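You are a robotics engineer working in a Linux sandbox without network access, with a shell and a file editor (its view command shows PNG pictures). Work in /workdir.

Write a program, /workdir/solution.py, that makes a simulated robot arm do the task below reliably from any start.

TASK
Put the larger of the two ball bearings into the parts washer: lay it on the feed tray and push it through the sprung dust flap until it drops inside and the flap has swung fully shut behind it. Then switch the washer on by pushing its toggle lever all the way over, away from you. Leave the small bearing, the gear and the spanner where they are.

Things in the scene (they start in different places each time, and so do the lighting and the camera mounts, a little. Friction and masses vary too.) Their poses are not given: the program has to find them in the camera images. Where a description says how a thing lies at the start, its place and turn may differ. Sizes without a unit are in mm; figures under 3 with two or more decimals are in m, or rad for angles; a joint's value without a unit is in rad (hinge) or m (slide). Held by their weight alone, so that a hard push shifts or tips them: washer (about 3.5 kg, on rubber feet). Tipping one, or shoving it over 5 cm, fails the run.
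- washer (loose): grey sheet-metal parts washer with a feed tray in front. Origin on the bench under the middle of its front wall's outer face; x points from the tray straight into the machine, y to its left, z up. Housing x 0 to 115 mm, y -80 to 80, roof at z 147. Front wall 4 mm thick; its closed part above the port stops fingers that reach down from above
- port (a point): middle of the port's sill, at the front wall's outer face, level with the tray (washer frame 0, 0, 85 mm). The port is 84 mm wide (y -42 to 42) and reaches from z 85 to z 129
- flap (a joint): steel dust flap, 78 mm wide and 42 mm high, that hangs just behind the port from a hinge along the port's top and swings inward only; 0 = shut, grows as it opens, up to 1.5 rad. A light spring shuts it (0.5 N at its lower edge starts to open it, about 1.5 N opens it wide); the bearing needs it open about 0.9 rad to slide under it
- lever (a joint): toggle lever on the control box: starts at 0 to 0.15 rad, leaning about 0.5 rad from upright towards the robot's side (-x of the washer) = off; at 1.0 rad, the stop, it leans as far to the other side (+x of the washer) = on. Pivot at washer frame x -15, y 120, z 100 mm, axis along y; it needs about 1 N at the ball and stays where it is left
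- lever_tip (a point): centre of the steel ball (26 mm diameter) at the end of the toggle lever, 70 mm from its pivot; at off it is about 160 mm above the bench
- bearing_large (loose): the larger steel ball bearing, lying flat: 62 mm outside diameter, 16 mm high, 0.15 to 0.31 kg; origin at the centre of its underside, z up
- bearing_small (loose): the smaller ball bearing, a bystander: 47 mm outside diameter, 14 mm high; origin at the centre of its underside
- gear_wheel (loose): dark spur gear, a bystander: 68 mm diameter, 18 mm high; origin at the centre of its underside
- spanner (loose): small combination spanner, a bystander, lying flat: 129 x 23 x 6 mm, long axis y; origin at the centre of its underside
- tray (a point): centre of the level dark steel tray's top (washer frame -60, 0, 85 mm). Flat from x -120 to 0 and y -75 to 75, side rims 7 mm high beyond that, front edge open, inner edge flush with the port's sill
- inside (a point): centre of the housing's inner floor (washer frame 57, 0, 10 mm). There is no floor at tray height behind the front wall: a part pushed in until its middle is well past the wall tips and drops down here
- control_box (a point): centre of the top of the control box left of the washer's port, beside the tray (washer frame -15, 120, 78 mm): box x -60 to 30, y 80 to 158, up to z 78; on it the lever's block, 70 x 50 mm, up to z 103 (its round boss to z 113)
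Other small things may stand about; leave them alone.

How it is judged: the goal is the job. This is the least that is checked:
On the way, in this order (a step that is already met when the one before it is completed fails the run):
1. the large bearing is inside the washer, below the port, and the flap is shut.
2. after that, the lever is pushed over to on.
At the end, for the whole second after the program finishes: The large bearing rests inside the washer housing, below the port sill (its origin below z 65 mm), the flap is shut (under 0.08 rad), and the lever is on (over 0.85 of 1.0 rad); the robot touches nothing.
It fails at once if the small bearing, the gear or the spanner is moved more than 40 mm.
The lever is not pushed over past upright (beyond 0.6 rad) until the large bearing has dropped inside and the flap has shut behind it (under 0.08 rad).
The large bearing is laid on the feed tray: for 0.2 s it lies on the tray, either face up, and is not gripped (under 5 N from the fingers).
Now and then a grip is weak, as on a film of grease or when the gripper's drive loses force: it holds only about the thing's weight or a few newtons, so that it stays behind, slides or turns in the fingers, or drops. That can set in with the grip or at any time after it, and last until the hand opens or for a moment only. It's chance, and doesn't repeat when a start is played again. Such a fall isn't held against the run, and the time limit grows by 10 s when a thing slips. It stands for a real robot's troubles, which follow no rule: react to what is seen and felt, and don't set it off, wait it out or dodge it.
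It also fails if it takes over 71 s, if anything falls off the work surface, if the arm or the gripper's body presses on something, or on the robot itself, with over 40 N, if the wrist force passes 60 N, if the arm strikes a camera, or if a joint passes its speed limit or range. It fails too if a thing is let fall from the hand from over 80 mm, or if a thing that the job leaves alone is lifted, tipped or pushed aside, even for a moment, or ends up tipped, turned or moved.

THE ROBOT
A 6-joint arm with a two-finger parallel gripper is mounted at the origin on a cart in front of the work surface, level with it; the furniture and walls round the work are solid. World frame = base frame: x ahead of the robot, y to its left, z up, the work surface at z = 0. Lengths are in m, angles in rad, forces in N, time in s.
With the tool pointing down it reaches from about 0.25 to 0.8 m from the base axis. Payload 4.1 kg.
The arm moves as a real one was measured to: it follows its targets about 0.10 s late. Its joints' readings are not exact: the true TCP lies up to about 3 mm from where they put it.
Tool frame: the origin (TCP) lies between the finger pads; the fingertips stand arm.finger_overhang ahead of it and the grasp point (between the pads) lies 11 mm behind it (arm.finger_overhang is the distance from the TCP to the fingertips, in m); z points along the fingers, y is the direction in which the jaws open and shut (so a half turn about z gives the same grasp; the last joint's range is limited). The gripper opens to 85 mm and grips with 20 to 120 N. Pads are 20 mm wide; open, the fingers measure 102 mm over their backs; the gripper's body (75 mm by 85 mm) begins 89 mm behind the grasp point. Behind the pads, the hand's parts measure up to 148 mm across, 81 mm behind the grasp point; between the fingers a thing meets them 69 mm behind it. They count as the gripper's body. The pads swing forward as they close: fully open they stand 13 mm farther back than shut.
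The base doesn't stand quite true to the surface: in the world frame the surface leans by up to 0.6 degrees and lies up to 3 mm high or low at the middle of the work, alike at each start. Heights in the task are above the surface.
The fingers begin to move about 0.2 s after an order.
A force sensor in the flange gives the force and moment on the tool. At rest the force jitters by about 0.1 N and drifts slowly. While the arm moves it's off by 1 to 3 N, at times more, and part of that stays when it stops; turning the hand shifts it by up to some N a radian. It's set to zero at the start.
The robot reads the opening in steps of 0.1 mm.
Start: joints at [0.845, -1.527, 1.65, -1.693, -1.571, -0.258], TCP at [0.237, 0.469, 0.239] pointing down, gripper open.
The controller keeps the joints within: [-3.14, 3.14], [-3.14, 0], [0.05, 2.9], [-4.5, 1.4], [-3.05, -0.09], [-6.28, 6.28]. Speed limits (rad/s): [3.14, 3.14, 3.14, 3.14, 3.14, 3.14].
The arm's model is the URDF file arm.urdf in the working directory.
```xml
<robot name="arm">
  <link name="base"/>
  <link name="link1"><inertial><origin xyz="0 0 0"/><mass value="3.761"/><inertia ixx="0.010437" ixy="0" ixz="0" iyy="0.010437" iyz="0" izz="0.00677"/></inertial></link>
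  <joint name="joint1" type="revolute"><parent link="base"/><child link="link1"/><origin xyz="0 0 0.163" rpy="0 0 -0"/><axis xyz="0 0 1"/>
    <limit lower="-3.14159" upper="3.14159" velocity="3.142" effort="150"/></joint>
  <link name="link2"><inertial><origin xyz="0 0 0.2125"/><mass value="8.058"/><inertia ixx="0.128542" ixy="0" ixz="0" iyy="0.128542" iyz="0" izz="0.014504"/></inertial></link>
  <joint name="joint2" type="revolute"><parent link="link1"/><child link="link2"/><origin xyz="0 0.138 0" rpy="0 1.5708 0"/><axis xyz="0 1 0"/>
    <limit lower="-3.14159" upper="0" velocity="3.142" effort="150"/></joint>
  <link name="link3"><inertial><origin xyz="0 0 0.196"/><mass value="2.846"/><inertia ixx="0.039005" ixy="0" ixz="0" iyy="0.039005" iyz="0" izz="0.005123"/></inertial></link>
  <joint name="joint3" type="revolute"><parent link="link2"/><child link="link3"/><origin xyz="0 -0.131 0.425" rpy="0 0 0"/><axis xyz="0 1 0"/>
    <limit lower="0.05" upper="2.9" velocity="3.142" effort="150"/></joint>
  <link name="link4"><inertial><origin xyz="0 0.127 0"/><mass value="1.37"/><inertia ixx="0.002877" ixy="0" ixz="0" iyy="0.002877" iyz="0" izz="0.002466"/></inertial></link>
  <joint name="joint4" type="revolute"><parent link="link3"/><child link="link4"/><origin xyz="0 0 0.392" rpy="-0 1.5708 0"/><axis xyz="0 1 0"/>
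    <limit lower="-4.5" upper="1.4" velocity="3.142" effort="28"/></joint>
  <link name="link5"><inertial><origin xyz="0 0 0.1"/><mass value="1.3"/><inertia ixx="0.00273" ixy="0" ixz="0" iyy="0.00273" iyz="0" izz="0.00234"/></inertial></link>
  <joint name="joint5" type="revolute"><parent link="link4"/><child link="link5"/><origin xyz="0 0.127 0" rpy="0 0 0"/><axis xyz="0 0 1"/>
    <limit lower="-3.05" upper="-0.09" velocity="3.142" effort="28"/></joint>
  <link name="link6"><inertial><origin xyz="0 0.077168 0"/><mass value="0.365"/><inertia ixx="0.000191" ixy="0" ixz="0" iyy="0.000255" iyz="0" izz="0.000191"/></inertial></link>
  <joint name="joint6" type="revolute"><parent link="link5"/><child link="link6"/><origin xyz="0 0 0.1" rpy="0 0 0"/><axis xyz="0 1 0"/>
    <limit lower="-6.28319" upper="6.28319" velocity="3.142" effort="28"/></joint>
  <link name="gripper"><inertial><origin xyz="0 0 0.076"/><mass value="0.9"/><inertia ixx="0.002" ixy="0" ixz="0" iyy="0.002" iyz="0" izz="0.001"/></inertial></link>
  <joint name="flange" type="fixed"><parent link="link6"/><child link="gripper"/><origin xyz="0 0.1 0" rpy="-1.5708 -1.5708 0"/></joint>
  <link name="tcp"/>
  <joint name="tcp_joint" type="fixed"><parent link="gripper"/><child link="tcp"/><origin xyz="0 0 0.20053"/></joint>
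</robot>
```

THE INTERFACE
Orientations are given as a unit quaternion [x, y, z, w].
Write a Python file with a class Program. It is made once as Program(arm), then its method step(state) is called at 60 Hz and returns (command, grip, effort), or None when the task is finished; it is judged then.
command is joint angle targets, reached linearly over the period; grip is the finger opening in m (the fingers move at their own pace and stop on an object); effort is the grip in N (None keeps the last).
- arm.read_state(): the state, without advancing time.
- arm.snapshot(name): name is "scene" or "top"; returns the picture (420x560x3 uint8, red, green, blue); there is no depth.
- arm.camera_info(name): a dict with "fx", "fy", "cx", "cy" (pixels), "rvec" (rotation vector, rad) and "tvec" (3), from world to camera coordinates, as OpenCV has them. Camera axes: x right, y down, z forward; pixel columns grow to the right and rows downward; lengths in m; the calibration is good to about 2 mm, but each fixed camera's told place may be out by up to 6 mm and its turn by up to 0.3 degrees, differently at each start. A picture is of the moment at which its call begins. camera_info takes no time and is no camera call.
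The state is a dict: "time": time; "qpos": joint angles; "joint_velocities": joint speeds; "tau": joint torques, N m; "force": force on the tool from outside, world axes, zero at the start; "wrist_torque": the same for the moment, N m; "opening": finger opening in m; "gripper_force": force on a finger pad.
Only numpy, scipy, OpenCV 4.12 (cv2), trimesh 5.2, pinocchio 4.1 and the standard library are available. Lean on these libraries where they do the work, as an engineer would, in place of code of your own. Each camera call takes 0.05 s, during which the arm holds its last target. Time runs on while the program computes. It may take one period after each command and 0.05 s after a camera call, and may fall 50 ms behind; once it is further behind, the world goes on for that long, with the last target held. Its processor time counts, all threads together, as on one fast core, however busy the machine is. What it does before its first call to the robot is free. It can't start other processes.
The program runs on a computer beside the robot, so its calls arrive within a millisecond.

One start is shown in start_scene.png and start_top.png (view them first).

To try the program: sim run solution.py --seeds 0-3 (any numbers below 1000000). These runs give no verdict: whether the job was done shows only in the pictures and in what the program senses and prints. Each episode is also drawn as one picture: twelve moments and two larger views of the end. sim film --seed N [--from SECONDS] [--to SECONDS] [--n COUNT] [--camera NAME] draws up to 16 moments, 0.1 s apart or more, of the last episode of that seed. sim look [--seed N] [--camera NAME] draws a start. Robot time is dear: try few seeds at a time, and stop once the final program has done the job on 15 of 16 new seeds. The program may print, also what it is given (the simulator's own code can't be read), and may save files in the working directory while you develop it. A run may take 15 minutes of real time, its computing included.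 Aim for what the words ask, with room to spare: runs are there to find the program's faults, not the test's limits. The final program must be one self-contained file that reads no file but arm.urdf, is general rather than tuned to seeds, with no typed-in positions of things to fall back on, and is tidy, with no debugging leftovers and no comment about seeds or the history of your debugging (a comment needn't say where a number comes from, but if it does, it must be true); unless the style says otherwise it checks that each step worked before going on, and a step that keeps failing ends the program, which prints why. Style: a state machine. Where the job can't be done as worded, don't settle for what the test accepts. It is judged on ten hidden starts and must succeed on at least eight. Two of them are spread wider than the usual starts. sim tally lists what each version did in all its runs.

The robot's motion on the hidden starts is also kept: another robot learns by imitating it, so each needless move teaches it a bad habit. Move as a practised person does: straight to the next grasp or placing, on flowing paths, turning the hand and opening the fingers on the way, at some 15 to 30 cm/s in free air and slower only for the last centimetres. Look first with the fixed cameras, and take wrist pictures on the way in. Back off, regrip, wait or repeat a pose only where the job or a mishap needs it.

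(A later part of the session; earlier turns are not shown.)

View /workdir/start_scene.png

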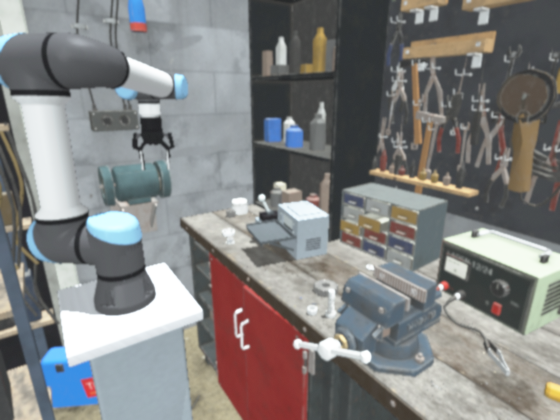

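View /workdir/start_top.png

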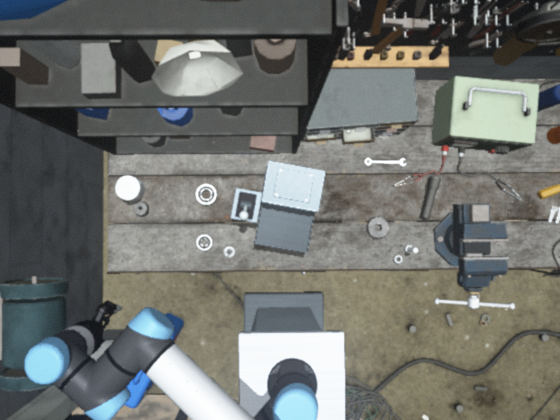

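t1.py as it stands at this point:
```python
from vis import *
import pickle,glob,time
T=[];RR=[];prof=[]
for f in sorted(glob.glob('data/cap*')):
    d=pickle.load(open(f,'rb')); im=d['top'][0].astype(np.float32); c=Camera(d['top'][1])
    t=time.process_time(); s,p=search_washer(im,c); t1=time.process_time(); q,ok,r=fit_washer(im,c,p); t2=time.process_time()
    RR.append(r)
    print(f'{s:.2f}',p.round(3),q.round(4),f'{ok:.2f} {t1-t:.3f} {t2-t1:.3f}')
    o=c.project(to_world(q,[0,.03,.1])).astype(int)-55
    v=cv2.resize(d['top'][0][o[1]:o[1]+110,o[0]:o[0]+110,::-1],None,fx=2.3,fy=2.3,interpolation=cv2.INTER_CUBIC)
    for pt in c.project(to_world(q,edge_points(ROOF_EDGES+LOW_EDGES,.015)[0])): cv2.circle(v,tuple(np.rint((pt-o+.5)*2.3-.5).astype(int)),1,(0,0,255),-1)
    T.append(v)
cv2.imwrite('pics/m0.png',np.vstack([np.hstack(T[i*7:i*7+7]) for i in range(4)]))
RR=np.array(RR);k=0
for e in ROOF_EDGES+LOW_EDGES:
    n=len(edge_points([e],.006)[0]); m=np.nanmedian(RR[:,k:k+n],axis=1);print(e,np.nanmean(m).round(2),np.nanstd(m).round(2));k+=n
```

```bash
cd /workdir; cat > solution.py <<'E'
"""Feed the large ball bearing into the parts washer, then switch the washer on.

A hand pose is [x, y, z, heading, tilt]: the TCP, the compass direction in which the hand
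faces, and how far the fingers point that way from straight down. The jaws stay level.
Lengths are in m, angles in rad, forces in N.
"""
import copy
from collections import Counter, deque, namedtuple
from enum import Enum, auto
from itertools import product

import cv2
import numpy as np
import pinocchio as pin
from scipy.ndimage import uniform_filter1d
from scipy.optimize import least_squares

DT = 1 / 60
UP = np.array([0.0, 0.0, 1.0])

# ---------------------------------------------------------------- the things, in their own frames

BEARING_RADIUS, BEARING_HEIGHT = 0.031, 0.016
GEAR_RADIUS, GEAR_HEIGHT = 0.034, 0.018
# Brightness rings seen from above, as (outer radius, level).
BEARING_RINGS = ((0.0135, 0.0), (0.0195, 1.0), (0.023, 0.0), (0.0315, 1.0))
GEAR_RINGS = ((0.010, -0.5), (0.031, 0.5), (0.036, -0.5))
LOW_THING, TALL_THING = 0.020, 0.070  # bounds on the height of the things that stand about

TRAY_Z, ROOF_Z = 0.085, 0.147
LEVER_PIVOT, LEVER_LENGTH, BALL_RADIUS = np.array([-0.015, 0.120, 0.100]), 0.070, 0.013
WASHER_BOXES = np.array([  # low corner, high corner
    [(-0.120, -0.079, 0.079), (0.000, 0.079, 0.085)],  # tray
    [(-0.120, -0.079, 0.079), (0.000, -0.075, 0.092)],  # its rims
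    [(-0.120, 0.075, 0.079), (0.000, 0.079, 0.092)],
    [(-0.035, -0.070, 0.042), (0.000, 0.070, 0.080)],  # the struts under it
    [(-0.075, -0.070, 0.060), (0.000, 0.070, 0.080)],
    [(0.000, -0.080, 0.000), (0.115, 0.080, 0.149)],  # housing
    [(-0.060, 0.080, 0.000), (0.030, 0.158, 0.078)],  # control box
    [(-0.050, 0.095, 0.078), (0.020, 0.145, 0.113)],  # lever block
    [(-0.062, 0.107, 0.113), (-0.010, 0.133, 0.177)],  # lever, off
])
ROOF_EDGES = [((0, -0.080, ROOF_Z), (0.115, -0.080, ROOF_Z)), ((0.115, -0.080, ROOF_Z), (0.115, 0.080, ROOF_Z)),
              ((0.115, 0.080, ROOF_Z), (0, 0.080, ROOF_Z)), ((0, 0.080, ROOF_Z), (0, -0.080, ROOF_Z))]
LOW_EDGES = [((-0.120, -0.078, TRAY_Z), (-0.120, 0.078, TRAY_Z)), ((-0.120, -0.078, 0.090), (-0.005, -0.078, 0.090)),
             ((-0.120, 0.078, 0.090), (-0.065, 0.078, 0.090)), ((-0.060, 0.085, 0.078), (-0.060, 0.158, 0.078)),
             ((-0.060, 0.158, 0.078), (0.030, 0.158, 0.078)), ((0.030, 0.095, 0.078), (0.030, 0.158, 0.078))]

# ---------------------------------------------------------------- the robot and its cell

VIEW = (0.28, 0.82, -0.56, 0.64)  # x and y range that is searched
BASE_RADIUS = 0.0745  # the robot's dark foot
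CAP_RADIUS, CAP_HEIGHT = 0.0355, 0.047  # rim of the blue cap above the last joint
OPEN, RELEASED, FORKED, SHUT = 0.085, 0.076, 0.026, 0.0
GRIP_FORCE = 60.0
PAD_HALF_WIDTH = 0.010
PAD_SETBACK = 0.0055  # how much farther back the pads stand on the bearing than when shut
TIP_GAP = 0.003  # kept between the fingertips and the bench or the tray
MARGIN = 0.018  # wanted between the hand and anything it passes

FAST, CARRY, NEAR, PUSH, CREEP = 0.28, 0.23, 0.07, 0.07, 0.012  # m/s
TURN_RATE = 1.3  # rad/s
LAY_X = -0.052  # where on the tray the bearing is laid
PUSH_TILT = 0.35  # lets the fingertips reach under the wall above the port


def bench_z(x, y):
    """Height of the work surface, which leans a little; measured by touching it."""
    return -0.0015 + 0.0023 * (x - 0.5) + 0.0050 * y


# ---------------------------------------------------------------- geometry

def turn(yaw):
    return pin.rpy.rpyToMatrix(0.0, 0.0, yaw)


def hand_rotation(heading, tilt):
    return pin.rpy.rpyToMatrix(np.pi, -tilt, heading)


def backed_off(pose, distance):
    """The pose drawn back along the fingers."""
    return np.r_[pose[:3] - distance * hand_rotation(*pose[3:])[:, 2], pose[3:]]


def raised(pose, height):
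    return pose + [0, 0, height, 0, 0]


def spokes(count):
    """Level unit vectors all the way round."""
    angles = np.linspace(0, 2 * np.pi, count, endpoint=False)
    return np.c_[np.cos(angles), np.sin(angles), np.zeros(count)]


def edge_points(edges, spacing):
    """Points along straight edges, and the edges' directions there."""
    points, tangents = [], []
    for a, b in np.array(edges):
        length = np.linalg.norm(b - a)
        count = max(2, int(length / spacing))
        points += list(np.linspace(a, b, count + 2)[1:-1])
        tangents += [(b - a) / length] * count
    return np.array(points), np.array(tangents)


def lever_ball(angle):
    return LEVER_PIVOT + LEVER_LENGTH * np.array([np.sin(angle - 0.5), 0, np.cos(angle - 0.5)])


class Washer:
    """The washer's frame in the world."""

    def __init__(self, x, y, yaw):
        self.origin, self.yaw, self.axes = np.array([x, y, bench_z(x, y)]), yaw, turn(yaw)

    def world(self, points):
        return np.asarray(points) @ self.axes.T + self.origin

    def local(self, points):
        return (np.asarray(points) - self.origin) @ self.axes

    def distance(self, points):
        p = self.local(points)[:, None]
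        outside = np.maximum(np.maximum(WASHER_BOXES[:, 0] - p, p - WASHER_BOXES[:, 1]), 0)
        return np.sqrt((outside ** 2).sum(axis=2).min(axis=1))


# ---------------------------------------------------------------- seeing

class Camera:
    ERRORS = np.array([0.003] * 3 + [0.0025] * 3)  # usual errors of the told place and turn

    def __init__(self, info):
        self.matrix = np.array([[info["fx"], 0, info["cx"]], [0, info["fy"], info["cy"]], [0, 0, 1]])
        self.rotation = cv2.Rodrigues(np.array(info["rvec"], float))[0]
        self.centre = -self.rotation.T @ np.array(info["tvec"])

    def project(self, points):
        h = (np.asarray(points) - self.centre) @ (self.matrix @ self.rotation).T
        return h[..., :2] / h[..., 2:]

    def outline(self, points, tangents):
        """Pixels of edge points and the edges' unit normals; outward for an anticlockwise level edge."""
        pixels = self.project(points)
        along = self.project(points + 1e-3 * tangents) - pixels
        return pixels, along[..., ::-1] * [-1, 1] / np.linalg.norm(along, axis=-1, keepdims=True)

    def corrected(self, sightings):
        """The likeliest camera that sees each (point, pixel shift, pixel error) so shifted."""
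        def moved(x):
            camera = copy.copy(self)
            camera.centre = self.centre + (x * self.ERRORS)[:3]
            camera.rotation = self.rotation @ pin.exp3((x * self.ERRORS)[3:])
            return camera

        def misfit(x):
            camera = moved(x)
            return np.concatenate([x] + [(camera.project(p) - self.project(p) - shift) / error
                                         for p, shift, error in sightings])

        return moved(least_squares(misfit, np.zeros(6)).x)

    def plan_view(self, image, z, cell):
        """The image laid flat on the plane at height z; rows run along x, columns along y."""
        x0, x1, y0, y1 = VIEW
        grid = np.array([[0, cell, x0], [cell, 0, y0], [0, 0, z]]) - np.outer(self.centre, UP)
        size = (round((y1 - y0) / cell), round((x1 - x0) / cell))
        return cv2.warpPerspective(image, self.matrix @ self.rotation @ grid, size,
                                   flags=cv2.INTER_CUBIC | cv2.WARP_INVERSE_MAP, borderMode=cv2.BORDER_REPLICATE)


def sample(image, pixels):
    pixels = np.asarray(pixels, np.float32)
    values = cv2.remap(image, pixels.reshape(-1, pixels.shape[-2], 2), None, cv2.INTER_LINEAR,
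                       borderMode=cv2.BORDER_REPLICATE)
    return values.reshape(pixels.shape[:-1] + image.shape[2:])


def contrast(grey, pixels, normals):
    """How much brighter the inside of an edge is than its outside, with strong edges damped."""
    return np.sqrt(np.maximum(sample(grey, pixels - 0.8 * normals) - sample(grey, pixels + 0.8 * normals), 0))


def best_shift(grey, pixels, normals):
    """The pixel shift that lays an outline on a bright shape, and the contrast there."""
    steps = np.arange(-8, 8.1, 0.2)
    shifts = np.stack(np.meshgrid(steps, steps), axis=-1).reshape(-1, 1, 2)
    scores = contrast(grey, pixels + shifts, normals).mean(axis=1)
    return shifts[scores.argmax(), 0], scores.max()


def calibrate_top(image, camera, wrist):
    """Correct the top camera by the robot's own foot and, if the hand hangs straight, its wrist cap."""
    blue, radial = image[..., 2].copy(), spokes(40)
    sightings = []
    for centre, radius, sign, error in ((np.zeros(3), BASE_RADIUS, -1, 0.2),
                                        (wrist + CAP_HEIGHT * UP, CAP_RADIUS, 1, 0.5)):
        away = (centre - camera.centre) * [1, 1, 0]
        side = radial[sign * radial @ away > -0.1 * np.linalg.norm(away)]  # the half that is not hidden
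        pixels, normals = camera.outline(centre + radius * side, np.cross(UP, side))
        shift, score = best_shift(blue, pixels, sign * normals)
        if score > 6:
            sightings.append((centre, shift, error))
    return camera.corrected(sightings)


def calibrate_scene(grey, camera, washer):
    """Correct the scene camera by the washer's bright roof, which looks a pixel too large there."""
    points, tangents = edge_points(ROOF_EDGES, 0.010)
    pixels, normals = camera.outline(washer.world(points), tangents @ washer.axes.T)
    shift, _ = best_shift(grey, pixels + 0.8 * normals, normals)
    return camera.corrected([(washer.world(points.mean(axis=0)), shift, 0.1)])


def search_washer(image, camera):
    """Rough x, y and yaw at which the washer's edges best run along the picture's edges."""
    cell, pad = 0.005, 38
    smooth = cv2.GaussianBlur(image, (0, 0), 0.8)
    layers = []
    for edges, z in ((ROOF_EDGES, ROOF_Z), (LOW_EDGES, TRAY_Z)):
        view = camera.plan_view(smooth, z, cell)
        slope = cv2.Sobel(view, cv2.CV_32F, 0, 1) + 1j * cv2.Sobel(view, cv2.CV_32F, 1, 0)
        field = (slope ** 2).sum(axis=2) / ((np.abs(slope) ** 2).sum(axis=2) + 60.0 ** 2)  # doubled edge angle
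        field = cv2.GaussianBlur(np.dstack([field.real, field.imag]).astype(np.float32), (0, 0), 0.7)
        layers.append((np.pad(field, ((pad, pad), (pad, pad), (0, 0))), *edge_points(edges, 0.015)))
    rows, columns = view.shape[:2]
    found = []
    for yaw in np.arange(-1.0, 1.01, 0.05):
        score = np.zeros((rows, columns), np.float32)
        for field, points, tangents in layers:
            across = field @ np.float32([np.cos(2 * yaw), np.sin(2 * yaw)])
            for (i, j, _), tangent in zip(np.rint(points @ turn(yaw).T / cell).astype(int) + pad, tangents):
                window = across[i:i + rows, j:j + columns]
                score += window if tangent[1] else -window
        _, best, _, (j, i) = cv2.minMaxLoc(score)
        found.append((best, VIEW[0] + i * cell, VIEW[2] + j * cell, yaw))
    return np.array(max(found)[1:])


def find_washer(image, camera):
    """The washer, fitted to its edges in the top picture, or None."""
    pose = search_washer(image, camera)
    points, tangents = edge_points(ROOF_EDGES + LOW_EDGES, 0.006)
    for reach in (3.0, 1.5):
        washer = Washer(*pose)
        pixels, normals = camera.outline(washer.world(points), tangents @ washer.axes.T)
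        steps = np.arange(-reach, reach + 0.01, 0.125)
        lines, half = pixels[:, None] + steps[:, None] * normals[:, None], 0.5 * normals[:, None]
        slope = np.linalg.norm(sample(image, lines + half) - sample(image, lines - half), axis=2)
        offsets = steps[slope.argmax(axis=1)]
        clear = (np.abs(offsets) < reach) & (slope.max(axis=1) > 8)
        if clear.mean() < 0.5:
            return None

        def misfit(p):
            return (((camera.project(Washer(*p).world(points)) - pixels) * normals).sum(axis=1) - offsets)[clear]

        fit = least_squares(misfit, pose, loss="soft_l1", f_scale=0.3, x_scale=[0.003, 0.003, 0.03])
        pose = fit.x
    return Washer(*pose) if np.sum(np.abs(fit.fun) < 0.8) > 0.55 * len(points) else None


def visible_past(washer, boxes, camera, shape):
    """1 at the pixels that these boxes of the washer leave free, 0 at the others."""
    mask = np.ones(shape, np.float32)
    for box in boxes:
        corners = camera.project(washer.world(list(product(*box.T))))
        cv2.fillConvexPoly(mask, cv2.convexHull(np.rint(corners).astype(np.int32)), 0)
    return cv2.erode(mask, np.ones((3, 3)))


def find_rings(grey, visible, camera, z, rings):
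    """Best match (score, x, y) for a pattern of rings at height z, of which at least half must show."""
    cell = 0.002

    def detail(picture):
        return picture - cv2.GaussianBlur(picture, (0, 0), 2.0)

    radii = np.hypot(*np.mgrid[-24:25, -24:25]) * cell
    pattern = np.select([radii < radius for radius, _ in rings], [level for _, level in rings]).astype(np.float32)
    window = (radii < rings[-1][0] + 0.005).astype(np.float32)
    pattern = detail(cv2.GaussianBlur(pattern, (0, 0), 0.8)) * window
    pattern /= np.linalg.norm(pattern)
    mask = (camera.plan_view(visible, z, cell) > 0.5).astype(np.float32)
    view = detail(camera.plan_view(np.log(grey + 20), z, cell)) * mask
    share = cv2.filter2D(mask, -1, pattern ** 2)
    energy = np.maximum(cv2.filter2D(view ** 2, -1, window), 0) + 0.2
    score = cv2.filter2D(view, -1, pattern) / np.sqrt(energy * np.maximum(share, 0.5))
    score = np.where(share > 0.5, score, 0)[1:-1, 1:-1]
    i, j = np.unravel_index(score.argmax(), score.shape)
    peak = cv2.moments(np.maximum(np.pad(score, 2)[i:i + 5, j:j + 5] - 0.6 * score[i, j], 0))
    i, j = i - 1 + peak["m01"] / peak["m00"], j - 1 + peak["m10"] / peak["m00"]
    return score.max(), VIEW[0] + i * cell, VIEW[2] + j * cell


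class Sight:
    """What one pair of pictures shows, taken with the arm clear of the bench."""

    def __init__(self, top, top_camera, scene, scene_camera, washer):
        self.washer = washer
        self.top, self.top_camera = top.mean(axis=2), top_camera
        self.scene = scene.mean(axis=2)
        self.scene_camera = calibrate_scene(self.scene, scene_camera, washer)
        self.bench = visible_past(washer, WASHER_BOXES, top_camera, self.top.shape)

    def find_bearing(self):
        """Centre of the large bearing's underside, on the bench or on the tray, or None."""
        tray = 1 - visible_past(self.washer, WASHER_BOXES[:1], self.top_camera, self.top.shape)
        tray = cv2.dilate(tray, np.ones((9, 9)))
        tray *= visible_past(self.washer, WASHER_BOXES[5:], self.top_camera, self.top.shape)
        score, x, y, z = max(
            (*find_rings(self.top, mask, self.top_camera, self.washer.origin[2] + z + BEARING_HEIGHT, BEARING_RINGS), z)
            for mask, z in ((self.bench, 0.0), (tray, TRAY_Z)))
        if score > 0.6:
            return np.array([x, y, bench_z(x, y) + z])
        return self.find_hidden_bearing()

    def find_hidden_bearing(self):
        """Look for the bearing's outline in both pictures where the washer hides most of it from above."""
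        grid = np.mgrid[-0.14:0.16:0.002, -0.15:0.21:0.002, 0:1].reshape(3, -1).T
        centres = self.washer.world(grid)
        centres = centres[sample(self.bench, self.top_camera.project(centres + BEARING_HEIGHT * UP)) < 0.5]
        centres = centres[self.washer.distance(centres) > BEARING_RADIUS - 0.004]
        radial, scores = spokes(32), []
        for grey, camera, swell in ((self.scene, self.scene_camera, 0.7), (self.top, self.top_camera, 0.2)):
            far = radial @ (self.washer.origin - camera.centre) > 0
            rim = BEARING_RADIUS * radial + np.outer(far, BEARING_HEIGHT * UP)
            pixels, normals = camera.outline(centres[:, None] + rim, np.cross(UP, radial))
            shown = sample(visible_past(self.washer, WASHER_BOXES, camera, grey.shape), pixels)
            scores.append((contrast(grey, pixels + swell * normals, normals) * shown).mean(axis=1))
        score = sum(scores)
        return centres[score.argmax()] if score.max() > 5.0 else None

    def clutter(self, bearing):
        """The things to keep clear of: whatever is bright, and the gear."""
        cell = Clutter.CELL
        view = self.top_camera.plan_view(self.top, 0.01, cell)
        free = self.top_camera.plan_view(cv2.erode(self.bench, np.ones((3, 3))), 0.01, cell) > 0.5
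        ground = cv2.medianBlur(np.clip(view, 0, 255).astype(np.uint8), 45)
        things = free & (view > np.minimum(ground + 60.0, 245))
        x, y = np.indices(view.shape) * cell + np.reshape(VIEW[::2], (2, 1, 1))
        things &= np.hypot(x - bearing[0], y - bearing[1]) > BEARING_RADIUS + 0.010
        score, gear_x, gear_y = find_rings(self.top, self.bench, self.top_camera, GEAR_HEIGHT, GEAR_RINGS)
        if score > 0.3 and np.hypot(gear_x - bearing[0], gear_y - bearing[1]) > BEARING_RADIUS:
            things |= np.hypot(x - gear_x, y - gear_y) < GEAR_RADIUS
        return Clutter(things)

    def port_is_clear(self, image):
        return True

    def lever_angle(self, image):
        """The angle at which the lever's bright ball shows best in a later scene picture."""
        angles, radial = np.linspace(0, 1, 41), spokes(20)[:, :2]
        centres = self.washer.world([lever_ball(angle) for angle in angles])
        radius = BALL_RADIUS * self.scene_camera.matrix[0, 0] / np.linalg.norm(centres[0] - self.scene_camera.centre)
        pixels = self.scene_camera.project(centres)[:, None] + (radius + 0.3) * radial
        scores = contrast(image.mean(axis=2), pixels, radial).mean(axis=1)
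        return angles[scores.argmax()]


# ---------------------------------------------------------------- planning

class Clutter:
    """Distances to the small things on the bench."""
    CELL = 0.004

    def __init__(self, things):
        self.map = cv2.distanceTransform((~things).astype(np.uint8), cv2.DIST_L2, 5) * self.CELL

    def distance(self, points, height):
        cells = np.rint((points[:, :2] - VIEW[::2]) / self.CELL).astype(int)
        i, j = np.clip(cells, 0, np.array(self.map.shape) - 1).T
        return np.hypot(self.map[i, j], np.maximum(points[:, 2] - height, 0))


def hand_hull():
    """Points on the open hand and the wrist, in the tool frame."""
    fingers = product((-0.011, 0.011), (-0.051, -0.035, 0.035, 0.051), np.arange(0.0, -0.065, -0.012))
    links = product((-0.019, 0.019), (-0.074, -0.05, -0.025, 0.0, 0.025, 0.05, 0.074), (-0.066, -0.082, -0.100))
    body = [spoke * [0.040, 0.045, 0] - depth * UP for spoke in spokes(12) for depth in (0.10, 0.12, 0.15, 0.18, 0.22)]
    return np.array([*fingers, *links, *body])


HAND = hand_hull()
Grasp = namedtuple("Grasp", "pose bearing")


class Planner:
    """Chooses grasps and routes that keep the hand clear of the washer and the clutter."""

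    def __init__(self, washer, clutter):
        self.washer, self.clutter = washer, clutter

    def risk(self, poses, hull=HAND):
        """By how much the hand comes too near to anything; a thing that may be tall counts for less."""
        points = np.concatenate([hull @ hand_rotation(*pose[3:]).T + pose[:3] for pose in poses])
        sure = min(self.washer.distance(points).min(), self.clutter.distance(points, LOW_THING).min())
        unsure = self.clutter.distance(points, TALL_THING).min()
        return max(MARGIN - sure, 0) + 0.2 * max(MARGIN - unsure, 0)

    def grasp(self, bearing, overhang, heading_now):
        """The clear grasp with the least tilt and turning, or None."""
        options = []
        for tilt, swing in product(np.arange(0, 0.91, 0.15), np.radians(np.arange(-105, 106, 15))):
            heading = self.washer.yaw + swing
            effort = 3 * tilt + abs(swing) + 0.3 * abs(heading - heading_now)
            options.append((effort, heading, tilt))
        best_cost, best = np.inf, None
        for effort, heading, tilt in sorted(options):
            if effort > best_cost:
                break
            # The pads' middle line crosses the bearing's axis at the top face.
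            depth = (BEARING_HEIGHT - TIP_GAP - PAD_HALF_WIDTH * np.sin(tilt)) / np.cos(tilt)
            pose = backed_off(np.r_[bearing + BEARING_HEIGHT * UP, heading, tilt], overhang - PAD_SETBACK - depth)
            risk = self.risk([backed_off(pose, distance) for distance in (0, 0.006, 0.03, 0.06)])
            if risk < MARGIN - 0.004 and effort + 400 * risk < best_cost:
                best_cost, best = effort + 400 * risk, Grasp(pose, bearing)
        return best

    def route(self, start, goal, hull=HAND):
        """Poses after start of the shortest clear way to goal: straight, over or round the front of things."""
        level = max(start[2], goal[2])
        heights = [level] + [z for z in (0.11, 0.15, 0.19, 0.22) if z > level + 0.01]
        routes = [[start, goal]]
        for z, detour, shares in product(heights, (0, 0.04, 0.08, 0.12),
                                         ((0.15,), (0.4,), (0.6,), (0.85,), (0.2, 0.7), (0, 0.6), (0, 1))):
            vias = [start + share * (goal - start) for share in shares]
            for via in vias:
                via[:2] -= detour * self.washer.axes[:2, 0]
                via[2] = z
            routes.append([start, *vias, goal])
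        routes.sort(key=lambda route: np.linalg.norm(np.diff(route, axis=0)[:, :3], axis=1).sum())
        unavoidable = self.risk([start, goal], hull) + 0.001
        tried = []
        for route in routes:
            risk = 0.0
            for a, b in zip(route, route[1:]):
                steps = int(np.linalg.norm((b - a)[:3]) / 0.02) + 2
                risk = max(risk, self.risk(np.linspace(a, b, steps), hull))
            if risk <= unavoidable:
                return route[1:]
            tried.append(risk)
        return routes[np.argmin(tried)][1:]


def trajectory(start, legs):
    """One pose per period along (pose, speed) legs, with the starts, stops and corners smoothed."""
    poses, times = [start], [0.0]
    for pose, speed in legs:
        change = pose - poses[-1]
        times.append(times[-1] + max(np.linalg.norm(change[:3]) / speed, np.linalg.norm(change[3:]) / TURN_RATE, 1e-3))
        poses.append(pose)
    ticks = np.arange(-10 * DT, times[-1] + 12 * DT, DT)
    path = np.column_stack([np.interp(ticks, times, column) for column in np.transpose(poses)])
    for width in (15, 9):
        path = uniform_filter1d(path, width, axis=0, mode="nearest")
    return path


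class Kinematics:
    def __init__(self):
        self.model = pin.buildModelFromUrdf("arm.urdf")
        self.data = self.model.createData()

    def frame(self, q, name="tcp"):
        pin.framesForwardKinematics(self.model, self.data, np.asarray(q))
        return self.data.oMf[self.model.getFrameId(name)].copy()

    def solve(self, pose, q):
        """Joint angles for a pose, from the nearby angles q."""
        rotation = hand_rotation(*pose[3:])
        for _ in range(3):
            tcp = self.frame(q)
            error = np.r_[pose[:3] - tcp.translation, pin.log3(rotation @ tcp.rotation.T)]
            jacobian = pin.computeFrameJacobian(self.model, self.data, q, self.model.getFrameId("tcp"),
                                                pin.LOCAL_WORLD_ALIGNED)
            q = q + np.linalg.solve(jacobian.T @ jacobian + 1e-6 * np.eye(6), jacobian.T @ error)
        return q


# ---------------------------------------------------------------- the job

class State(Enum):
    LOOK = auto()
    REACH = auto()
    GRIP = auto()
    LAY = auto()
    PUSH = auto()
    CHECK_FLAP = auto()
    SWITCH_ON = auto()
    CHECK_LEVER = auto()
    STAND_BACK = auto()
    DONE = auto()


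class GiveUp(Exception):
    """The job cannot go on."""


class Program:
    """A state machine. A state is a generator: it yields once per period and returns the next state."""
    TRIES = 4  # how often a state may be entered
    MAX_JOINT_STEP = 2.6 * DT

    def __init__(self, arm):
        self.arm = arm
        self.kinematics = Kinematics()
        self.handlers = {
            State.LOOK: self.look, State.REACH: self.reach, State.GRIP: self.grip, State.LAY: self.lay,
            State.PUSH: self.push, State.CHECK_FLAP: self.check_flap, State.SWITCH_ON: self.switch_on,
            State.CHECK_LEVER: self.check_lever, State.STAND_BACK: self.stand_back,
        }
        self.sensed = arm.read_state()
        self.forces = deque([self.sensed["force"]] * 18, maxlen=18)
        self.q = np.array(self.sensed["qpos"])
        tcp = self.kinematics.frame(self.q)
        self.pose = np.r_[tcp.translation, np.arctan2(tcp.rotation[1, 0], tcp.rotation[0, 0]), 0.0]
        self.opening = OPEN
        self.top_camera = self.sight = self.washer = self.planner = self.grasp = self.bearing = None
        self.tray_z = TRAY_Z
        self.trouble = ""
        self.machine = self.run()

    def step(self, state):
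        self.sensed = state
        self.forces.append(state["force"])
        try:
            next(self.machine)
        except StopIteration:
            return None
        except GiveUp as reason:
            print(f"Stopped: {reason}.")
            return None
        change = self.kinematics.solve(self.pose, self.q) - self.q
        self.q = self.q + change / max(1.0, np.abs(change).max() / self.MAX_JOINT_STEP)
        return self.q, self.opening, GRIP_FORCE

    def run(self):
        state, entered = State.LOOK, Counter()
        while state is not State.DONE:
            entered[state] += 1
            if entered[state] > self.TRIES:
                raise GiveUp(f"{state.name} was tried {self.TRIES} times; last, {self.trouble}")
            state = yield from self.handlers[state]()
        print("Done: the bearing is in the washer, the flap is shut and the lever is on.")

    # ---- sensing and moving

    def retry(self, state, trouble):
        self.trouble = trouble
        print(f"{self.sensed['time']:.1f} s: {trouble}.")
        return state

    def picture(self, name):
        return self.arm.snapshot(name).astype(np.float32)

    def tcp(self):
        return self.kinematics.frame(self.sensed["qpos"]).translation

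    def bump(self):
        """The change in force over the last moment, which leaves out the sensor's drifting offset."""
        return self.forces[-1] - np.median(list(self.forces)[:9], axis=0)

    def struck(self):
        return np.linalg.norm(self.bump()) > 10.0

    def holding(self):
        return abs(self.sensed["opening"] - 2 * BEARING_RADIUS) < 0.006

    def wait(self, seconds, until=lambda: False):
        """Stand still; returns whether the condition came true."""
        for _ in range(round(seconds / DT)):
            if until():
                return True
            yield
        return False

    def move(self, legs, until=lambda: False):
        """Follow the legs; returns True if the condition or a knock cut the move short."""
        for pose in trajectory(self.pose, legs):
            if self.struck() or until():
                lead = self.pose[:3] - self.tcp()
                self.pose = np.r_[self.tcp() - 0.0003 * lead / max(np.linalg.norm(lead), 1e-6), self.pose[3:]]
                yield from self.wait(0.1)
                self.forces.extend([self.sensed["force"]] * self.forces.maxlen)
                return True
            self.pose = pose
            yield
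        return False

    def pushing_pose(self, x, y, z, tilt):
        """The pose with the shut fingertips' front corner at x and their lowest corner at z, in the washer's frame."""
        tip = self.washer.world([x - PAD_HALF_WIDTH * np.cos(tilt), y, z + PAD_HALF_WIDTH * np.sin(tilt)])
        return backed_off(np.r_[tip, self.washer.yaw, tilt], self.arm.finger_overhang)

    def lever_pose(self, x):
        """The pose with the fingers' front at x, in line with the lever and reaching a little below its ball."""
        return self.pushing_pose(x, LEVER_PIVOT[1], lever_ball(1.0)[2] - 0.008 + self.tray_z - TRAY_Z, 0.0)

    # ---- states

    def look(self):
        """Find the washer and the bearing, and choose a grasp."""
        for _ in range(4):
            top, scene = self.picture("top"), self.picture("scene")
            if self.top_camera is None:
                wrist = self.kinematics.frame(self.sensed["qpos"], "link6").translation
                self.top_camera = calibrate_top(top, Camera(self.arm.camera_info("top")), wrist)
            self.washer = find_washer(top, self.top_camera)
            if self.washer is not None:
                self.sight = Sight(top, self.top_camera, scene, Camera(self.arm.camera_info("scene")), self.washer)
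                self.bearing = self.sight.find_bearing()
                if self.bearing is not None:
                    break
            yield from self.wait(0.5)
        else:
            raise GiveUp(f"the {'washer' if self.washer is None else 'large bearing'} is nowhere to be seen")
        self.planner = Planner(self.washer, self.sight.clutter(self.bearing))
        x, y, z = self.washer.local(self.bearing)
        if z > TRAY_Z / 2 and x > -0.085 and (abs(y) < 0.008 or x > -BEARING_RADIUS):
            return State.PUSH
        self.grasp = self.planner.grasp(self.bearing, self.arm.finger_overhang, self.pose[3])
        if self.grasp is None:
            raise GiveUp("the hand has no room to grasp the bearing")
        return State.REACH

    def reach(self):
        """Bring the open fingers down round the bearing."""
        self.opening = OPEN
        pose = self.grasp.pose
        legs = [(via, FAST) for via in self.planner.route(self.pose, backed_off(pose, 0.06))]
        if (yield from self.move(legs + [(backed_off(pose, 0.018), 0.18), (pose, NEAR)])):
            return self.retry(State.STAND_BACK, "the hand met something on its way to the bearing")
        return State.GRIP

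    def grip(self):
        """Close the fingers and check that they hold something of the bearing's size."""
        self.opening = SHUT
        yield from self.wait(0.25)
        yield from self.wait(0.8, lambda: self.sensed["gripper_force"] > 0.5 * GRIP_FORCE
                             or self.sensed["opening"] < 1.5 * BEARING_RADIUS)
        if not self.holding():
            return self.retry(State.STAND_BACK, "the fingers missed the bearing")
        return State.LAY

    def lay(self):
        """Carry the bearing to the tray, lower it until it is felt to touch, and let go."""
        pose, bearing = self.grasp
        offset = turn(self.washer.yaw - pose[3]) @ (pose[:3] - bearing)
        laid = np.r_[self.washer.world([LAY_X, 0, self.tray_z]) + offset, self.washer.yaw, pose[4]]
        rim = np.concatenate([bearing + BEARING_RADIUS * spokes(16) + z * UP for z in (0, BEARING_HEIGHT)])
        hull = np.vstack([HAND, (rim - pose[:3]) @ hand_rotation(*pose[3:])])
        lifted = backed_off(pose, 0.045)
        legs = [(lifted, 0.15)] + [(via, CARRY) for via in self.planner.route(lifted, raised(laid, 0.027), hull)]
        legs += [(raised(laid, 0.006), NEAR), (raised(laid, -0.008), CREEP)]

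        def over_tray():
            return np.linalg.norm(self.tcp() - laid[:3]) < 0.02

        touched = yield from self.move(legs, lambda: not self.holding() or (over_tray() and self.bump()[2] > 4.0))
        if not self.holding():
            return self.retry(State.STAND_BACK, "the bearing slipped out of the fingers")
        if not (touched and over_tray()):
            raise GiveUp("the bearing was not felt to come down on the tray")
        self.tray_z = np.clip(self.tray_z + self.tcp()[2] - laid[2], TRAY_Z - 0.005, TRAY_Z + 0.002)
        self.bearing = self.washer.world([LAY_X, 0, self.tray_z])
        self.opening = RELEASED
        if not (yield from self.wait(1.0, lambda: self.sensed["opening"] > 2 * BEARING_RADIUS + 0.004)):
            raise GiveUp("the fingers do not open")
        return State.PUSH

    def push(self):
        """Get behind the bearing and push it in between two fingertips, which keep it in line."""
        x, y, _ = self.washer.local(self.bearing)
        z = self.tray_z + TIP_GAP
        behind = self.pushing_pose(min(x, 0) - BEARING_RADIUS - 0.010, y, z, PUSH_TILT)
        if np.linalg.norm(self.tcp() - self.bearing) < BEARING_RADIUS:
            legs = [(behind, 0.13)]
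        else:
            legs = [(via, FAST) for via in self.planner.route(self.pose, raised(behind, 0.03))] + [(behind, NEAR)]

        def fork_when_clear():
            if np.linalg.norm((self.pose[:3] - self.bearing)[:2]) > 0.015:
                self.opening = FORKED
            return False

        if (yield from self.move(legs, fork_when_clear)):
            return self.retry(State.STAND_BACK, "the hand met something on its way behind the bearing")
        yield from self.wait(0.6, lambda: self.sensed["opening"] < FORKED + 0.012)
        if (yield from self.move([(self.pushing_pose(0.003, 0, z, PUSH_TILT), PUSH)])):
            print("The push met resistance.")
        return State.CHECK_FLAP

    def check_flap(self):
        """Go to the lever, and from there see that the bearing is gone and the flap is shut."""
        self.opening = SHUT
        x = min(self.washer.local(self.pose[:3])[0], -0.01) - 0.02
        ready = self.lever_pose(lever_ball(0.0)[0] - BALL_RADIUS - 0.015)
        legs = [(self.pushing_pose(x, 0, self.tray_z + 0.008, PUSH_TILT), 0.15),
                (self.pushing_pose(-0.085, 0.075, 0.140, 0.1), 0.22), (ready, 0.20)]
        if (yield from self.move(legs)):
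            return self.retry(State.STAND_BACK, "the hand met something on its way to the lever")
        for _ in range(3):
            if self.sight.port_is_clear(self.picture("scene")):
                return State.SWITCH_ON
            yield from self.wait(0.3)
        return self.retry(State.STAND_BACK, "the bearing has not dropped in")

    def switch_on(self):
        """Push the lever over until its stop is felt."""
        stop = lever_ball(1.0)[0] - BALL_RADIUS
        legs = [(self.lever_pose(stop - 0.007), 0.10), (self.lever_pose(stop + 0.008), CREEP)]
        yield from self.move(legs, lambda: self.bump() @ self.washer.axes[:, 0] < -4.0)
        return State.CHECK_LEVER

    def check_lever(self):
        """Draw back from the lever and see that it stays on."""
        yield from self.move([(raised(self.lever_pose(-0.04), 0.035), 0.15)])
        angle = self.sight.lever_angle(self.picture("scene"))
        if angle > 0.87:
            return State.DONE
        behind = self.lever_pose(lever_ball(0.0)[0] - BALL_RADIUS - 0.015)
        yield from self.move([(raised(behind, 0.035), 0.15), (behind, 0.15)])
        return self.retry(State.SWITCH_ON, f"the lever stands at {angle:.2f} rad")

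    def stand_back(self):
        """After a mishap, take the hand out of the top camera's view of the bench."""
        if self.holding():
            self.opening = OPEN
            yield from self.wait(0.4)
        clear = backed_off(self.pose, 0.05)
        aside = np.r_[VIEW[0] + 0.03, self.pose[1], 0.20, self.washer.yaw, 0.0]
        legs = [(clear, 0.15)] + [(via, FAST) for via in self.planner.route(clear, aside)]
        if (yield from self.move(legs)):
            raise GiveUp("the hand is blocked")
        return State.LOOK
E
cat > t5.py <<'E'
from solution import *
import solution as S
import pickle,glob,time
np.set_printoptions(suppress=True,precision=3,linewidth=200)
K=Kinematics();T=[]
for n,f in enumerate(sorted(glob.glob('data/cap*'))):
    d=pickle.load(open(f,'rb'));top=d['top'][0].astype(np.float32);sc=d['scene'][0].astype(np.float32)
    t0=time.process_time()
    c=calibrate_top(top,Camera(d['top'][1]),K.frame(d['state']['qpos'],'link6').translation)
    w=find_washer(top,c);s=Sight(top,c,sc,Camera(d['scene'][1]),w);b=s.find_bearing();t1=time.process_time()
    r=find_rings(s.top,s.bench,c,.015,BEARING_RINGS)
    if b is None: print(n,'none',r);continue
    m=s.bench.copy();cv2.circle(m,tuple(c.project(b).astype(int)),14,0,-1);r2=find_rings(s.top,m,c,.015,BEARING_RINGS)
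    g=find_rings(s.top,s.bench,c,.018,GEAR_RINGS)
    t1b=time.process_time();cl=s.clutter(b);P=Planner(w,cl);G=P.grasp(b,.008,1.1);t2=time.process_time()
    if G is None: print(n,'no grasp',w.local(b));continue
    R=P.route(np.r_[.237,.469,.239,1.1,0],backed_off(G.pose,.06));t3=time.process_time()
    print(n,f'b {r[0]:.2f} 2nd {r2[0]:.2f} gear {g[0]:.2f}',w.local(b),(G.pose[3:]-[w.yaw,0]),f'risk {P.risk([G.pose])*1000:.1f}',len(R),'lever',s.lever_angle(sc).round(2),np.diff([t0,t1,t1b,t2,t3]))
    v=c.plan_view(top,.01,.004)[:,:,::-1].clip(0,255).astype(np.uint8).copy();v[cl.map==0]=(0,0,255)
    for p in HAND[:90]@hand_rotation(*G.pose[3:]).T+G.pose[:3]: v[int((p[0]-VIEW[0])/.004),int((p[1]-VIEW[2])/.004)]=(0,255,0)
    T.append(cv2.resize(v[::-1,::-1],None,fx=1.5,fy=1.5))
T+=[T[0]*0]*(28-len(T))
cv2.imwrite('pics/m0.png',np.vstack([np.hstack(T[i*4:i*4+4]) for i in range(7)]))
E
OMP_NUM_THREADS=1 python t5.py
```

View /workdir/pics/m0.png

```text
0 b 0.82 2nd 0.42 gear 0.56 [ 0.009 -0.177 -0.001] [0. 0.] risk 0.0 3 lever 0.12 [0.228 0.133 0.05  0.136]
1 b 0.82 2nd 0.52 gear 0.59 [-0.019  0.342  0.001] [0. 0.] risk 0.0 1 lever 0.15 [0.217 0.133 0.052 0.004]
2 b 0.83 2nd 0.48 gear 0.60 [-0.079  0.372  0.002] [0. 0.] risk 0.0 1 lever 0.2 [0.223 0.137 0.056 0.003]
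3 b 0.83 2nd 0.51 gear 0.62 [-0.053  0.247  0.001] [0.785 0.   ] risk 0.0 1 lever 0.08 [0.217 0.138 0.056 0.004]
4 b 0.85 2nd 0.49 gear 0.58 [-0.078 -0.131 -0.001] [1.309 0.   ] risk 0.0 2 lever 0.15 [0.206 0.141 0.064 0.101]
5 b 0.90 2nd 0.50 gear 0.66 [-0.119  0.322  0.002] [0. 0.] risk 0.0 1 lever 0.1 [0.219 0.14  0.056 0.003]
6 b 0.85 2nd 0.50 gear 0.62 [-0.074  0.222  0.001] [1.309 0.   ] risk 0.0 1 lever 0.05 [0.2   0.11  0.058 0.004]
7 b 0.84 2nd 0.53 gear 0.63 [-0.037 -0.335 -0.002] [0. 0.] risk 0.0 1 lever 0.08 [0.203 0.119 0.052 0.006]
8 b 0.79 2nd 0.47 gear 0.53 [ 0.017 -0.17  -0.001] [0.785 0.   ] risk 0.4 2 lever 0.1 [0.202 0.122 0.047 0.085]
9 b 0.81 2nd 0.48 gear 0.66 [-0.008  0.404  0.002] [0. 0.] risk 0.0 1 lever 0.1 [0.201 0.139 0.055 0.003]
10 b 0.82 2nd 0.42 gear 0.55 [0.019 0.4   0.002] [0. 0.] risk 0.0 1 lever 0.1 [0.219 0.14  0.052 0.004]
11 b 0.79 2nd 0.41 gear 0.58 [0.058 0.428 0.002] [0. 0.] risk 0.0 1 lever 0.18 [0.219 0.139 0.054 0.003]
12 b 0.81 2nd 0.51 gear 0.57 [-0.1    0.301  0.001] [0. 0.] risk 0.0 1 lever 0.18 [0.205 0.135 0.052 0.003]
13 b 0.83 2nd 0.48 gear 0.59 [0.031 0.397 0.002] [0. 0.] risk 0.0 1 lever 0.18 [0.211 0.134 0.053 0.003]
14 b 0.84 2nd 0.50 gear 0.59 [-0.086  0.287  0.001] [0. 0.] risk 0.0 1 lever 0.08 [0.212 0.137 0.052 0.003]
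15 b 0.88 2nd 0.52 gear 0.64 [-0.208  0.26   0.001] [0. 0.] risk 0.0 1 lever 0.15 [0.211 0.135 0.053 0.003]
16 b 0.91 2nd 0.47 gear 0.67 [-0.047  0.332  0.002] [0. 0.] risk 0.0 1 lever 0.12 [0.212 0.131 0.052 0.004]
17 b 0.84 2nd 0.52 gear 0.62 [-0.059  0.295  0.001] [0. 0.] risk 0.0 1 lever 0.12 [0.212 0.136 0.054 0.004]
18 b 0.82 2nd 0.45 gear 0.63 [-0.097  0.224  0.001] [0. 0.] risk 0.0 1 lever 0.12 [0.203 0.126 0.05  0.003]
19 b 0.85 2nd 0.52 gear 0.63 [0.092 0.255 0.001] [0. 0.] risk 0.0 1 lever 0.8 [0.197 0.132 0.055 0.004]
20 b 0.78 2nd 0.47 gear 0.52 [0.028 0.271 0.001] [0. 0.] risk 0.0 1 lever 0.1 [0.213 0.134 0.052 0.004]
21 b 0.87 2nd 0.46 gear 0.64 [-0.135 -0.191 -0.001] [0. 0.] risk 0.0 2 lever 0.15 [0.21  0.138 0.052 0.042]
22 b 0.82 2nd 0.52 gear 0.67 [0.077 0.383 0.002] [0. 0.] risk 0.0 1 lever 0.1 [0.197 0.132 0.058 0.006]
23 b 0.86 2nd 0.49 gear 0.60 [-0.038  0.383  0.002] [0. 0.] risk 0.4 1 lever 0.12 [0.214 0.12  0.045 0.003]
24 none (np.float32(0.46829835), np.float64(0.6112258547804609), np.float64(0.2566217564955551))
25 b 0.85 2nd 0.51 gear 0.57 [0.159 0.404 0.002] [0. 0.] risk 0.0 1 lever 0.25 [0.206 0.131 0.042 0.004]
26 b 0.87 2nd 0.52 gear 0.63 [-0.101  0.272  0.001] [0. 0.] risk 0.0 1 lever 0.08 [0.192 0.145 0.052 0.004]
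27 b 0.81 2nd 0.40 gear 0.51 [-0.063  0.461  0.002] [0. 0.] risk 0.0 1 lever 0.2 [0.187 0.107 0.044 0.003]
```

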